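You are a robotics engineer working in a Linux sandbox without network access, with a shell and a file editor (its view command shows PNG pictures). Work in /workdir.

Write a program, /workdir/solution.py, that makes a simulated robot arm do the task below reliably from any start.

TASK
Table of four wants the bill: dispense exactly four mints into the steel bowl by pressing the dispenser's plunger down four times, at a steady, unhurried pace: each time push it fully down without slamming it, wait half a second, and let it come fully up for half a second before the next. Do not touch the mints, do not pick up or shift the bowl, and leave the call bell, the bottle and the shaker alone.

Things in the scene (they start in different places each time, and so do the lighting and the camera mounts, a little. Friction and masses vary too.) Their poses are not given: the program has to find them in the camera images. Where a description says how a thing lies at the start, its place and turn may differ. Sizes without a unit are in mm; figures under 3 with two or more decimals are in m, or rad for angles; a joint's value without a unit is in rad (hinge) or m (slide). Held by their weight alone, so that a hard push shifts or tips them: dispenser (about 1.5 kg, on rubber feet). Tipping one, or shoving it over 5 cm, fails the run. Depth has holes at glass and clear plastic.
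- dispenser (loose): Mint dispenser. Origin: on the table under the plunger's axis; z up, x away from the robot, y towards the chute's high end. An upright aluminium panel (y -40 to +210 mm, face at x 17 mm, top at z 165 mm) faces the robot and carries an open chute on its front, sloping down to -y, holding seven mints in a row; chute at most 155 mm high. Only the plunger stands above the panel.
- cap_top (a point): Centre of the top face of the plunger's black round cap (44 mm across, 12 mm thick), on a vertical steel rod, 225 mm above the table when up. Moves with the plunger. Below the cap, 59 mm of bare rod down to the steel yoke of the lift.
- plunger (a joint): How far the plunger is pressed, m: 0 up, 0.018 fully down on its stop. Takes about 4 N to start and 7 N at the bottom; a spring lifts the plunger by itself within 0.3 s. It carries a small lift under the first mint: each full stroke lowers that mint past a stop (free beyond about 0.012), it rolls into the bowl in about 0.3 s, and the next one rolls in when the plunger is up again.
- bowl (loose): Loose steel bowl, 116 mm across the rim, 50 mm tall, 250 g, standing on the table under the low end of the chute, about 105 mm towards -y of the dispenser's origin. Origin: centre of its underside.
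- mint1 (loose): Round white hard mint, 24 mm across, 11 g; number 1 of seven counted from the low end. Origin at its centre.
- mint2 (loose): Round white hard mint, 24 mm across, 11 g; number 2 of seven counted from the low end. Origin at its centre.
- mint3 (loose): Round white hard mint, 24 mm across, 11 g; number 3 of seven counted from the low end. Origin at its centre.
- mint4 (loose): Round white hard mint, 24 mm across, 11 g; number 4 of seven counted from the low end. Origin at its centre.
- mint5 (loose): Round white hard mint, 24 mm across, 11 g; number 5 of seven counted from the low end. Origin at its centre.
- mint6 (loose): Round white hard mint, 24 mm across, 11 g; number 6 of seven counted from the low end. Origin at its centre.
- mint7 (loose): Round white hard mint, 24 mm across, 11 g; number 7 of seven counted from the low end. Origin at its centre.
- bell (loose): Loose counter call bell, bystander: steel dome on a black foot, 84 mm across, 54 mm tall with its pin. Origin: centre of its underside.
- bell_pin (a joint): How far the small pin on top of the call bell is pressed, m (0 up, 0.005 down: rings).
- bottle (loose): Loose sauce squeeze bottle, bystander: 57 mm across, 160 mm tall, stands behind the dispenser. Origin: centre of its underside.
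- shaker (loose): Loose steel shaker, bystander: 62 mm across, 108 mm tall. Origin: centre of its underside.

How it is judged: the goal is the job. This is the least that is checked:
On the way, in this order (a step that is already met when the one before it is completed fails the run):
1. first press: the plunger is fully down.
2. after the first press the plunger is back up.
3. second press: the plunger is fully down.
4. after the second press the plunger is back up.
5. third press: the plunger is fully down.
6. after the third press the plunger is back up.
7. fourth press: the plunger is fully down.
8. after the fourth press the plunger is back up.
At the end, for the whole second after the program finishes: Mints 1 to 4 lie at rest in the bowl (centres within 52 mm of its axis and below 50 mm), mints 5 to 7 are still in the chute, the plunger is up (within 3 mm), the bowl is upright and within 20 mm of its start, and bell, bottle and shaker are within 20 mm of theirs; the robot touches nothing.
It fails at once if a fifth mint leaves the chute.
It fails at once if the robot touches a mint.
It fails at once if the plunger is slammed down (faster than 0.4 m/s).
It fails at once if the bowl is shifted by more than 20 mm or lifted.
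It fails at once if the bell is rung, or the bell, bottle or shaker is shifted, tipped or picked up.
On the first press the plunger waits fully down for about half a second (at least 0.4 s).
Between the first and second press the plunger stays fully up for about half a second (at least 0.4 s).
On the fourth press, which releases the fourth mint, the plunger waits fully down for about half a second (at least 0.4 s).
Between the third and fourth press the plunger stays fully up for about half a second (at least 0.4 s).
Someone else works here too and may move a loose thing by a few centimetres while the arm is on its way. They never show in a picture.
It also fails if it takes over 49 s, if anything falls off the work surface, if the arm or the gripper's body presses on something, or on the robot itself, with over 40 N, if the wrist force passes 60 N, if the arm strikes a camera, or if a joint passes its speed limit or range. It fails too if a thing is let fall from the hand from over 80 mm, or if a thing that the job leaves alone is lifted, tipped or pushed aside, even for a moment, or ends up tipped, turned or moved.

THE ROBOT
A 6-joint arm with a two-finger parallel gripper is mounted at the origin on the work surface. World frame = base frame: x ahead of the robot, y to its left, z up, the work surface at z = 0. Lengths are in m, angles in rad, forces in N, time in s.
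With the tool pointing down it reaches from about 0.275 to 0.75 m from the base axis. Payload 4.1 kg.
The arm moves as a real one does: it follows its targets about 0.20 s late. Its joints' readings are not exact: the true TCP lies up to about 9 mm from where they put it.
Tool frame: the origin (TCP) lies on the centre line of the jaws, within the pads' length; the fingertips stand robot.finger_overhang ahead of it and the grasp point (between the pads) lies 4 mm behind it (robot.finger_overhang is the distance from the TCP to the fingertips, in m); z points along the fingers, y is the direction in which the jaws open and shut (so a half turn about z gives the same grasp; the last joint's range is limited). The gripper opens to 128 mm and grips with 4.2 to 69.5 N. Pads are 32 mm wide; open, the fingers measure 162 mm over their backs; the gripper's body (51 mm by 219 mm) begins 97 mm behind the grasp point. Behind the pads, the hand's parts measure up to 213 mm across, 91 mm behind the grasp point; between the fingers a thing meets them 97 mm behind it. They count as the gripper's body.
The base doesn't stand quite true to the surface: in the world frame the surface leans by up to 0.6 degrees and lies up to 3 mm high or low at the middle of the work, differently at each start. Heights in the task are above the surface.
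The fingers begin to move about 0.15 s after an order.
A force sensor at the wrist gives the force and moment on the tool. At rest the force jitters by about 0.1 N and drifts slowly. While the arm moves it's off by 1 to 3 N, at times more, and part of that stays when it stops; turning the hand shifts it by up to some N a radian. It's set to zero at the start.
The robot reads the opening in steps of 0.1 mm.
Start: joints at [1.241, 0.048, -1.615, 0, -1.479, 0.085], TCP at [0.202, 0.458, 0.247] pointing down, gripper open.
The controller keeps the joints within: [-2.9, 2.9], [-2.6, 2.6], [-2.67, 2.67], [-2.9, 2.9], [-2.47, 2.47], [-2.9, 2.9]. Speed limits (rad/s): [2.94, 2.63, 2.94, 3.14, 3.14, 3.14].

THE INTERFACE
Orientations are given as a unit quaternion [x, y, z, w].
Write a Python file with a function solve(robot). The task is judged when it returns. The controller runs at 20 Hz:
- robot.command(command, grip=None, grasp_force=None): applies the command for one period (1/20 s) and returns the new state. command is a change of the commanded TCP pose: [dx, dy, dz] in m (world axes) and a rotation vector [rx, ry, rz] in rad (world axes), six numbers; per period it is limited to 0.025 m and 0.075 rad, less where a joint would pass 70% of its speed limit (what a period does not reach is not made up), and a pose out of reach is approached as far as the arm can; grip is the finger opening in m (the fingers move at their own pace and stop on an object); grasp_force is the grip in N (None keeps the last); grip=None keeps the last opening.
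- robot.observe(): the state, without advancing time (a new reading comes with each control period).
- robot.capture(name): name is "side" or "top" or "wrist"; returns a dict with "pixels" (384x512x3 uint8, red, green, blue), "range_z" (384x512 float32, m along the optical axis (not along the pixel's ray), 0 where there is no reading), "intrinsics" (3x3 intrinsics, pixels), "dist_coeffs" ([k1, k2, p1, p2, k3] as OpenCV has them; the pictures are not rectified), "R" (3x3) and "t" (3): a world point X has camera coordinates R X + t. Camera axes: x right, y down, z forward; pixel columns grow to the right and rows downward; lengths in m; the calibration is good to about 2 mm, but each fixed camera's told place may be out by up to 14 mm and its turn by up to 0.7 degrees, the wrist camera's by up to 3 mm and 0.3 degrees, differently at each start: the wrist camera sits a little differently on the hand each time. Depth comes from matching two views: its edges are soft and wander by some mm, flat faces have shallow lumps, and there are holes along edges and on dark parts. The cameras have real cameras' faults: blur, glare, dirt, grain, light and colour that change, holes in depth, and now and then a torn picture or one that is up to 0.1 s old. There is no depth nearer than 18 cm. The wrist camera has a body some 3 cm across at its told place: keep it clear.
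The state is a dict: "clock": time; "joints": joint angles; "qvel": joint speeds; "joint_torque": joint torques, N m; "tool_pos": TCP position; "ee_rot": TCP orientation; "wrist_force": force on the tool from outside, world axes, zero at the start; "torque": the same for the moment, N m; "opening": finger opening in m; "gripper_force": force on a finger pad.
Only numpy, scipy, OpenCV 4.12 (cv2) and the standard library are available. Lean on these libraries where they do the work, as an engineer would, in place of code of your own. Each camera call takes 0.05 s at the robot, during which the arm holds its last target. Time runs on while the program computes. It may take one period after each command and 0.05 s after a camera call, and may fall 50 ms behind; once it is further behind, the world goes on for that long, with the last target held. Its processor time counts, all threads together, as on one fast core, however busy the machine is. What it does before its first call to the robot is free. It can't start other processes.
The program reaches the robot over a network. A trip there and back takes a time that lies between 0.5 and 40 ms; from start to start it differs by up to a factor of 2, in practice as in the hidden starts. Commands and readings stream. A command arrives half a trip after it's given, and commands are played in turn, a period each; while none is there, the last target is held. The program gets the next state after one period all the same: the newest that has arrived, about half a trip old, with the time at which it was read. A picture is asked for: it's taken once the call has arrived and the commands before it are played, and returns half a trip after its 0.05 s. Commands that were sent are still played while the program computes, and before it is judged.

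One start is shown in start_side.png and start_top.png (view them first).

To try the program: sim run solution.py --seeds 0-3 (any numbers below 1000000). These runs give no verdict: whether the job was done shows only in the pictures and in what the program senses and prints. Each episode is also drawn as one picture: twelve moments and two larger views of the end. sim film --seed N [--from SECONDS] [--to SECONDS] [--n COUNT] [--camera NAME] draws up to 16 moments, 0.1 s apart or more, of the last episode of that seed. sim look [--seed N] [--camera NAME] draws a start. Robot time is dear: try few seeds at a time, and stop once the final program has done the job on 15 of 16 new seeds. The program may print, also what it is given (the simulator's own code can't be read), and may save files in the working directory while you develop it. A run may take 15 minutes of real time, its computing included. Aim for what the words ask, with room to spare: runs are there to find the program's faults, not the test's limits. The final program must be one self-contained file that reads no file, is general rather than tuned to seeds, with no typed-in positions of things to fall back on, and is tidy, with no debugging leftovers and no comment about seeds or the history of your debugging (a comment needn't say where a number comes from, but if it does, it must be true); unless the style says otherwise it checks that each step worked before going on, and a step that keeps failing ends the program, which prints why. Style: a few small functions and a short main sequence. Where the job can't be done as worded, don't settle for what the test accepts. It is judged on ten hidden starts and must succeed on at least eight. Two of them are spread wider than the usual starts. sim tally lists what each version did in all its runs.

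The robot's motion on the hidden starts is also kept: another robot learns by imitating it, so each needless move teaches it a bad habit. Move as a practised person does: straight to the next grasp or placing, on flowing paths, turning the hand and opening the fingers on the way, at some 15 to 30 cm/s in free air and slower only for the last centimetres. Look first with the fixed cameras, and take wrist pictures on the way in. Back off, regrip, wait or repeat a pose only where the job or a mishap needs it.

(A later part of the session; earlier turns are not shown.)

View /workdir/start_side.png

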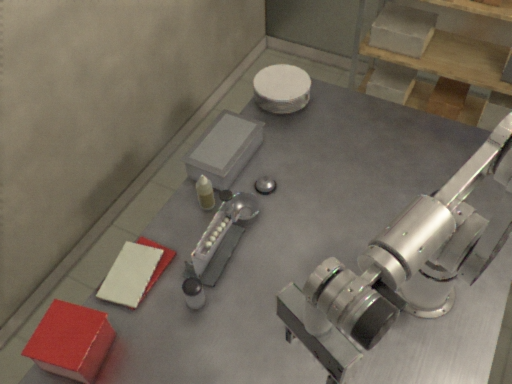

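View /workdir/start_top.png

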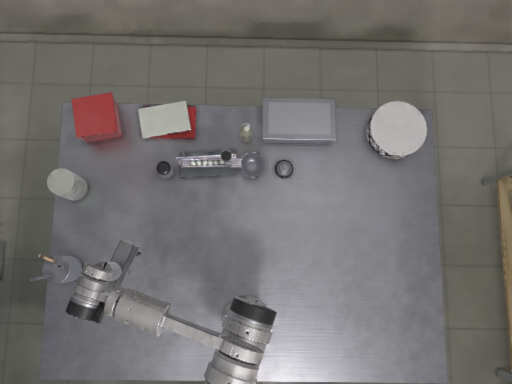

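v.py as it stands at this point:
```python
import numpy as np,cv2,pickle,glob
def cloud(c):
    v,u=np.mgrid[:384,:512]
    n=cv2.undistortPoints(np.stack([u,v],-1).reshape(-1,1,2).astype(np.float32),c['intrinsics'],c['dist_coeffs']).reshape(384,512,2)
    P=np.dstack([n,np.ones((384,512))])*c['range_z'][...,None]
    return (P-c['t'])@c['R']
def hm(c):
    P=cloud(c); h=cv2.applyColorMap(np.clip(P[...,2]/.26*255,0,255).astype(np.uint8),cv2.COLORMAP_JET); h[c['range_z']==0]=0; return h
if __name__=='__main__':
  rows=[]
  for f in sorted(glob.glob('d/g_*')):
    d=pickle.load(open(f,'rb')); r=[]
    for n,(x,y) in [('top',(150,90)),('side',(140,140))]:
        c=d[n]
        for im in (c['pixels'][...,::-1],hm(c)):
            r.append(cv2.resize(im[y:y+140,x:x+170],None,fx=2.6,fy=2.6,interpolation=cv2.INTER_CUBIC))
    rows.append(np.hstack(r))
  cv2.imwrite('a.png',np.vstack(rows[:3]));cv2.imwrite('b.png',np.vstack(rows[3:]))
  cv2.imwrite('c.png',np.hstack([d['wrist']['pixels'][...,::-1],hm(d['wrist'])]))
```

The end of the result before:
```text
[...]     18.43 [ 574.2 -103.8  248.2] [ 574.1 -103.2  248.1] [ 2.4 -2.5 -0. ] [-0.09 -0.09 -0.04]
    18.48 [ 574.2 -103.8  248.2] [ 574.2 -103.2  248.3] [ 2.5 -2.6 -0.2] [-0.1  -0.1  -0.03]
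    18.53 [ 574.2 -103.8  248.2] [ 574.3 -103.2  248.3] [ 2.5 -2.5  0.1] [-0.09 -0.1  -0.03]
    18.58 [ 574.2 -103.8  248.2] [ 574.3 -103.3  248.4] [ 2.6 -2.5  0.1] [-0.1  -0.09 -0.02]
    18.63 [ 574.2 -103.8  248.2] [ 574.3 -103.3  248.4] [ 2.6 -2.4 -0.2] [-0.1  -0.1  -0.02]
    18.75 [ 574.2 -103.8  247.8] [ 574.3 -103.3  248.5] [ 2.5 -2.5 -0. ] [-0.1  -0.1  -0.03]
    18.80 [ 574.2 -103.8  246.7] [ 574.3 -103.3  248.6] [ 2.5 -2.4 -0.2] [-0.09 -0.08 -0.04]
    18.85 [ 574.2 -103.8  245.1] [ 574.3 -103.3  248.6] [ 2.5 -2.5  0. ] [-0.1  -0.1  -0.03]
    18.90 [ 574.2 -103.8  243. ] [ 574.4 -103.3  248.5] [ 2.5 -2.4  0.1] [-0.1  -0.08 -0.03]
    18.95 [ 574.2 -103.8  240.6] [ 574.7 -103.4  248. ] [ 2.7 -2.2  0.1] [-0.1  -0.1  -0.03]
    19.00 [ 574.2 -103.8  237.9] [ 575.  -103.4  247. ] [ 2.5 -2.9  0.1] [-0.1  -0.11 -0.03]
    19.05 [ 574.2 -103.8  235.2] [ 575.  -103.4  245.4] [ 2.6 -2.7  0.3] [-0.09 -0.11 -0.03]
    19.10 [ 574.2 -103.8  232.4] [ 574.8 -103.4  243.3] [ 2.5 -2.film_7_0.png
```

```bash
cd /workdir; cat > v2.py <<'E'
from v import *
L,I=pickle.load(open(sorted(glob.glob('d/e_*'))[-1],'rb'))
ims=[np.hstack([c['pixels'][:290,:,::-1],hm(c)[:290]]) for s,c in I[1:]]
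for s,c in I[1:]: print(s['clock'],s['tool_pos'].round(4),s['opening'],(-c['R'].T@c['t']).round(4))
if len(ims)%2: ims.append(ims[0]*0)
cv2.imwrite('a.png',np.vstack([np.hstack(ims[i:i+2]) for i in range(0,len(ims),2)]))
E
python3 v2.py; tail -3 ex.txt
```

View /workdir/a.png

View /workdir/pics/film_7_0.png

```text
1.8583 [0.3939 0.1768 0.283 ] 0.000405 [0.4569 0.2108 0.4693]
2.425 [0.474  0.0587 0.298 ] 0.000405 [0.5443 0.0754 0.4842]
2.8333 [ 0.5174 -0.0061  0.306 ] 0.000405 [0.5894 0.0012 0.4921]
3.85 [ 0.5487 -0.0495  0.311 ] 0.000405 [ 0.6204 -0.0479  0.4969]
5.2167 [ 0.5743 -0.1028  0.2911] 0.000405 [ 0.646  -0.1012  0.477 ]
6.5833 [ 0.5746 -0.1034  0.2532] 0.000405 [ 0.6464 -0.1018  0.439 ]
11.55 [ 0.5748 -0.1034  0.2237] 0.000405 [ 0.6464 -0.1018  0.4096]
12.9083 [ 0.5743 -0.1033  0.2485] 0.000405 [ 0.6463 -0.1018  0.4343]
15.775 [ 0.5743 -0.1032  0.2484] 0.000405 [ 0.6463 -0.1017  0.4342]
18.6333 [ 0.5743 -0.1033  0.2484] 0.000405 [ 0.6463 -0.1018  0.4343]
21.5 [ 0.5743 -0.1033  0.2817] 0.000405 [ 0.6462 -0.1018  0.4675]
    21.50 [ 574.2 -103.8  281.2] [ 574.3 -103.3  281.7] [ 2.4 -2.1 -0. ] [-0.08 -0.1  -0.03]
seed 0 drawn, picture: /workdir/pics/film_7_0.png
1 run
```

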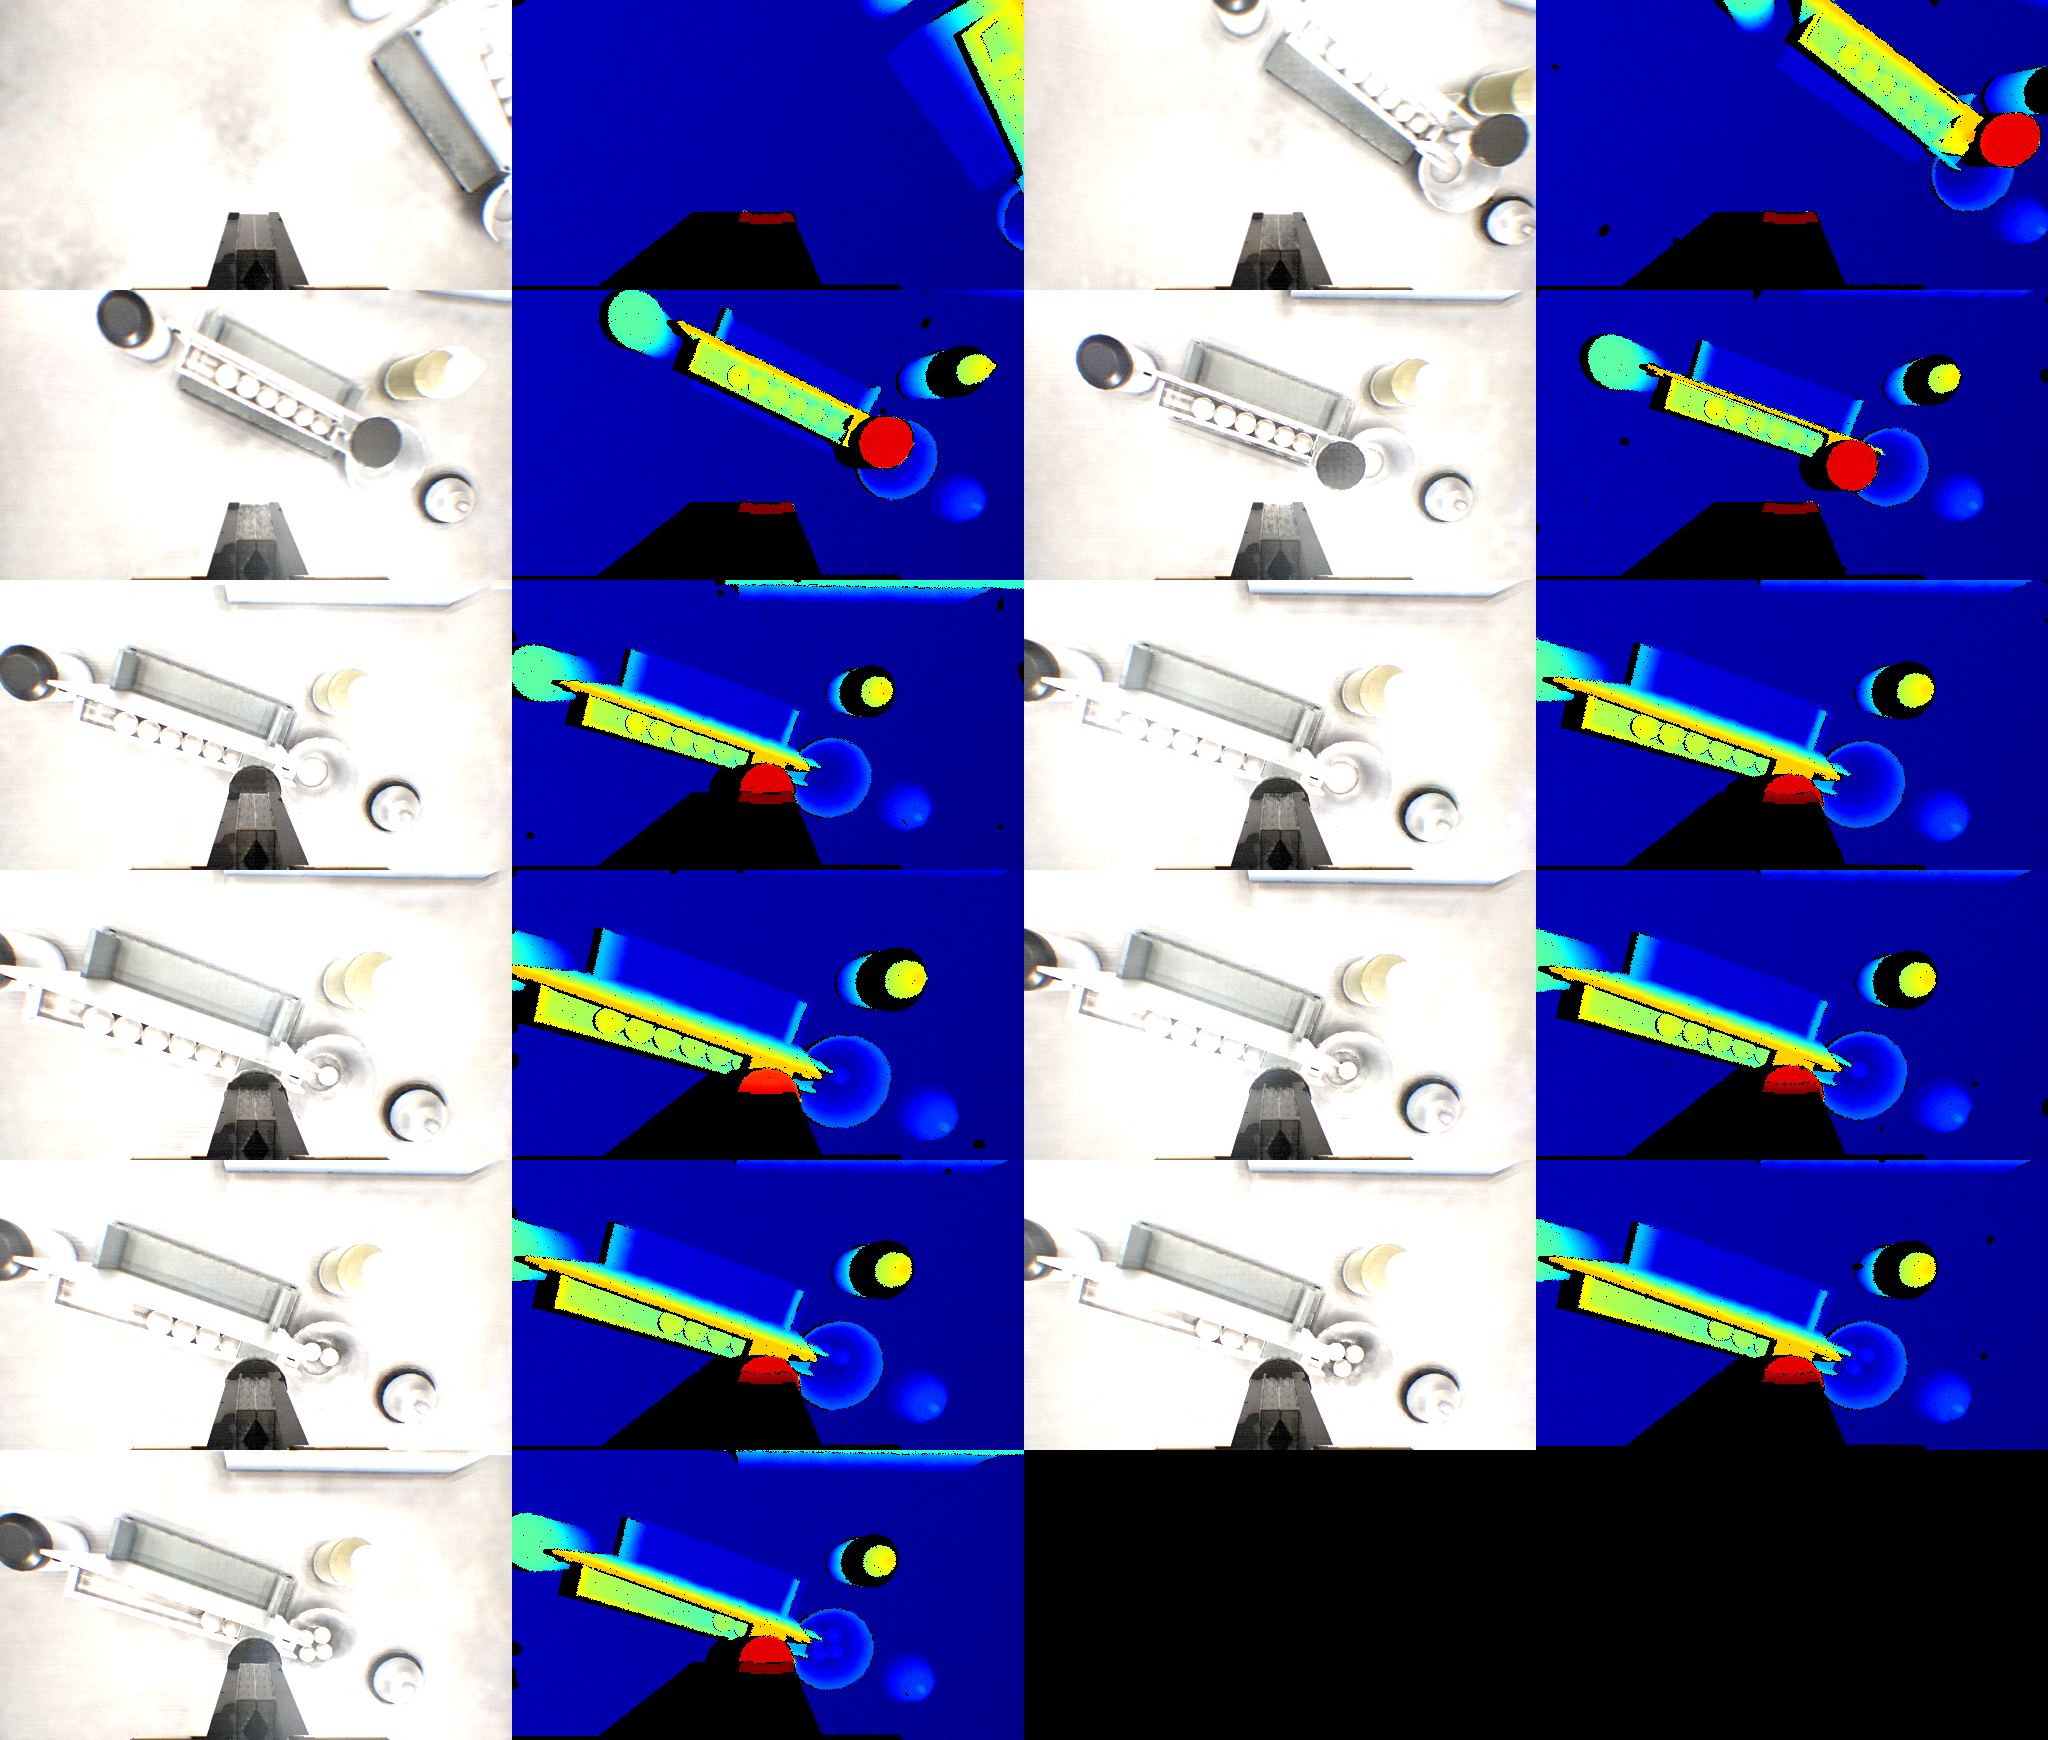

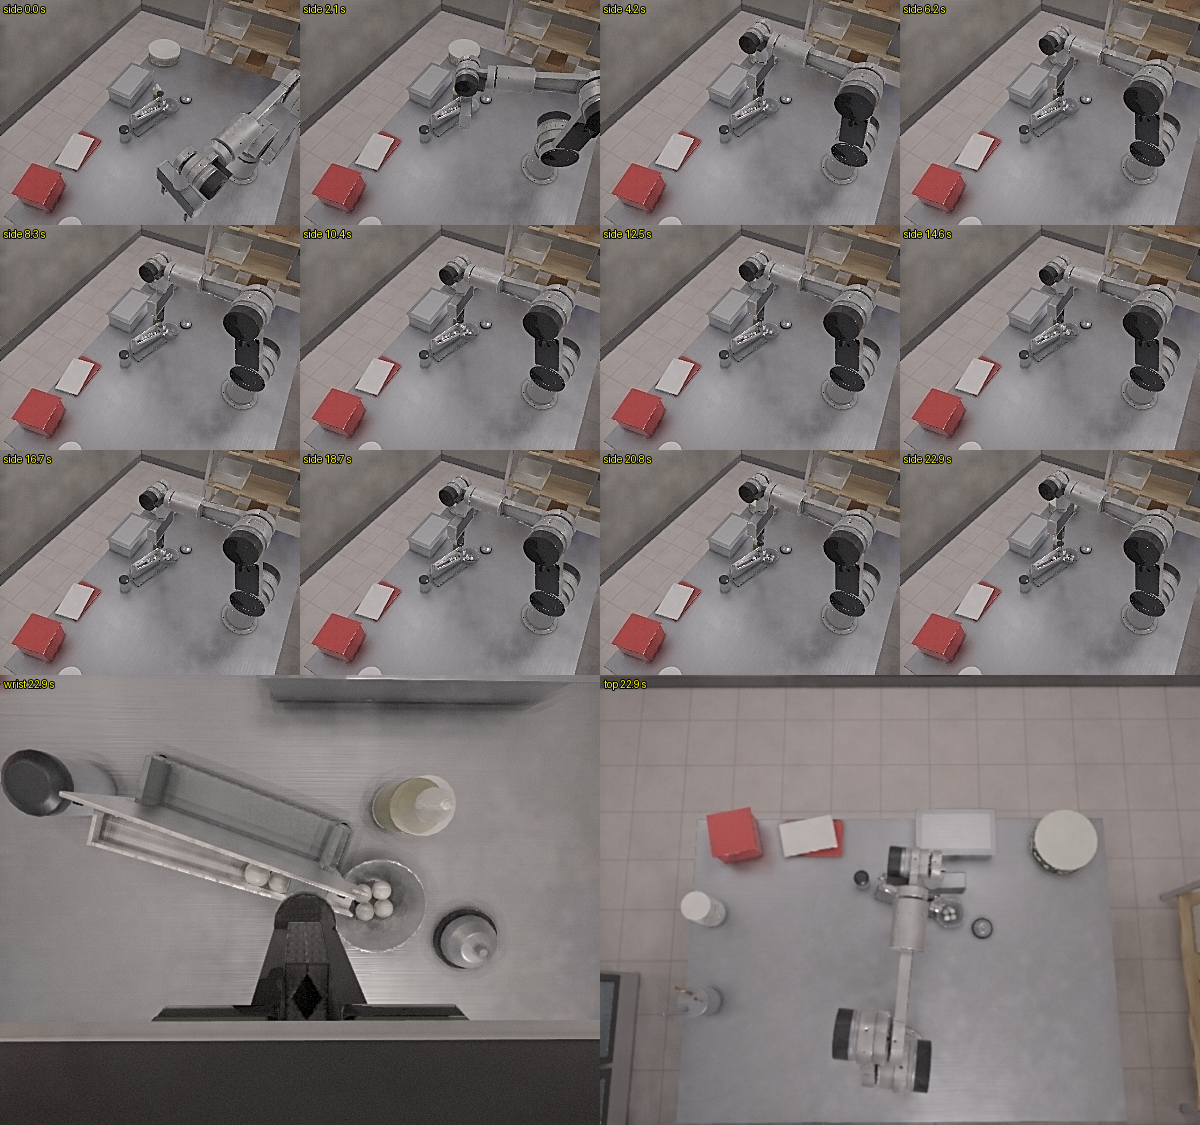

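```bash
cd /workdir; cat > v3.py <<'E'
from v import *
np.set_printoptions(linewidth=220,suppress=True)
L,I=pickle.load(open(sorted(glob.glob('d/e_*'))[-1],'rb'))
C=np.array([.5742,-.1037,.2343]); ims=[]
for s,c in I[1:]:
    P=cloud(c)[c['range_z']>0]
    m=(P[:,2]>.21)&(P[:,2]<min(.245,s['tool_pos'][2]-.016))
    if m.sum()>50: print('cap',m.sum(),P[m].mean(0).round(4),np.median(P[m,2]).round(4),P[m,2].std().round(4),np.ptp(P[m],axis=0).round(3))
    Q=P-C+[0,0,.225]
    m=(abs(Q[:,2]-.165)<.004)&(np.hypot(Q[:,0],Q[:,1])<.22)&(Q[:,1]>.04)
    if m.sum()<50: continue
    l=cv2.fitLine(Q[m,:2].astype(np.float32),cv2.DIST_HUBER,0.002,.001,.001).ravel(); d=l[:2]*np.sign(l[1]); e=np.array([d[1],-d[0]])
    x=Q[:,:2]@e;y=Q[:,:2]@d
    print('yaw',np.degrees(np.arctan2(e[1],e[0])).round(1),'panel x',l[2:]@e)
    print(np.array([np.median(Q[k,2])*1000 if (k:=(abs(x+.001)<.005)&(abs(y-a)<.002)).any() else 0 for a in np.arange(.02,.2,.004)]).round().astype(int))
    im=np.zeros((200,700),np.uint8); k=(abs(x)<.049)&(y>-.1)&(y<.245)&(Q[:,2]>.08); o=np.argsort(Q[k,2])
    im[((.05-x[k])*2000).astype(int)[o],((.25-y[k])*2000).astype(int)[o]]=np.clip((Q[k,2][o]-.1)/.08*255,1,255)
    ims.append(cv2.applyColorMap(cv2.dilate(im,np.ones((2,2))),cv2.COLORMAP_JET))
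if len(ims)%2: ims.append(ims[0]*0)
cv2.imwrite('a.png',np.vstack([np.hstack(ims[i:i+2]) for i in range(0,len(ims),2)]))
E
python3 v3.py
```

View /workdir/a.png

```text
cap 2486 [ 0.5723 -0.1022  0.2323] 0.233 0.0026 [0.047 0.056 0.025]
yaw -20.0 panel x 0.016270611
[219 123 121 118 123 127 127 127 126 123 130 132 133 133 131 128 135 138 138 138 135 133 140 143 143 143 139 138 146 148 148 148 145 128 128 129 130 131 132 132 134 136 148  14  14  13]
cap 2128 [ 0.5734 -0.1029  0.2334] 0.2339 0.0021 [0.087 0.101 0.024]
yaw -19.7 panel x 0.017631184
[221 123 122 119 120 127 129 129 127 124 129 133 134 134 132 129 135 138 139 138 137 134 140 143 144 144 141 140 146 148 149 149 146 139 130 130 131 132 132 133 134 136 140   0   0   0]
cap 1970 [ 0.574  -0.1037  0.234 ] 0.2344 0.0022 [0.052 0.066 0.032]
yaw -19.9 panel x 0.018067919
[223 124 123 121 120 127 129 129 128 124 128 133 134 134 133 129 133 138 139 139 138 134 139 143 145 144 142 140 147 149 150 149 148 141 130 131 132 132 133 133 134 136 142   0   0   0]
cap 1166 [ 0.5835 -0.1047  0.2345] 0.235 0.0025 [0.035 0.047 0.033]
yaw -19.8 panel x 0.019568034
[224 124 123 120 121 127 129 130 128 125 129 133 135 135 133 130 135 138 140 140 138 136 141 144 145 145 143 141 147 149 150 150 148 146 132 131 131 132 133 134 135 137 142   0   0   0]
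cap 723 [ 0.5894 -0.1059  0.2337] 0.2347 0.0032 [0.024 0.042 0.026]
yaw -20.0 panel x 0.019562352
[125 124 123 120 123 128 130 130 128 124 130 134 135 135 133 130 135 139 140 139 138 136 141 144 145 145 143 142 147 149 150 149 148 144 131 131 132 132 133 134 135 145 142   0   0   0]
yaw -19.9 panel x 0.02022304
[  0 123 121 120 127 129 129 128 125 128 132 134 134 133 130 133 137 139 139 138 135 140 143 144 144 142 140 146 149 150 149 148 146 131 130 131 132 132 134 134 135 148 141   0   0   0]
cap 134 [ 0.5908 -0.1063  0.228 ] 0.2295 0.0049 [0.029 0.042 0.022]
yaw -20.0 panel x 0.019784573
[125 125 124 120 124 128 130 130 128 125 129 133 135 135 134 131 134 139 140 139 137 137 142 144 145 145 143 140 126 125 126 127 128 129 130 131 132 132 133 134 135 143 142   0   0   0]
cap 131 [ 0.5905 -0.1061  0.2285] 0.23 0.0045 [0.027 0.043 0.021]
yaw -19.9 panel x 0.01987359
[125 125 124 121 123 128 130 130 128 126 129 133 135 135 133 130 135 139 140 140 138 136 120 120 121 122 123 124 125 125 126 127 128 129 130 131 132 133 134 134 135 147 142   0   0   0]
cap 127 [ 0.5904 -0.1075  0.2281] 0.2297 0.005 [0.026 0.042 0.022]
yaw -19.9 panel x 0.019891273
[125 125 123 120 123 128 130 129 128 125 129 134 135 135 134 131 116 115 116 116 118 119 119 120 121 122 123 124 124 125 126 128 128 129 130 131 131 133 133 134 135 137 143   0   0   0]
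cap 1071 [ 0.585  -0.1048  0.2344] 0.2349 0.0027 [0.021 0.043 0.031]
yaw -20.0 panel x 0.01927666
[224 124 123 120 122 128 129 129 128 125 111 110 111 111 112 114 114 115 116 117 118 118 119 120 121 122 123 124 125 125 126 127 128 129 129 131 131 133 134 134 135 137 141   0   0   0]
```

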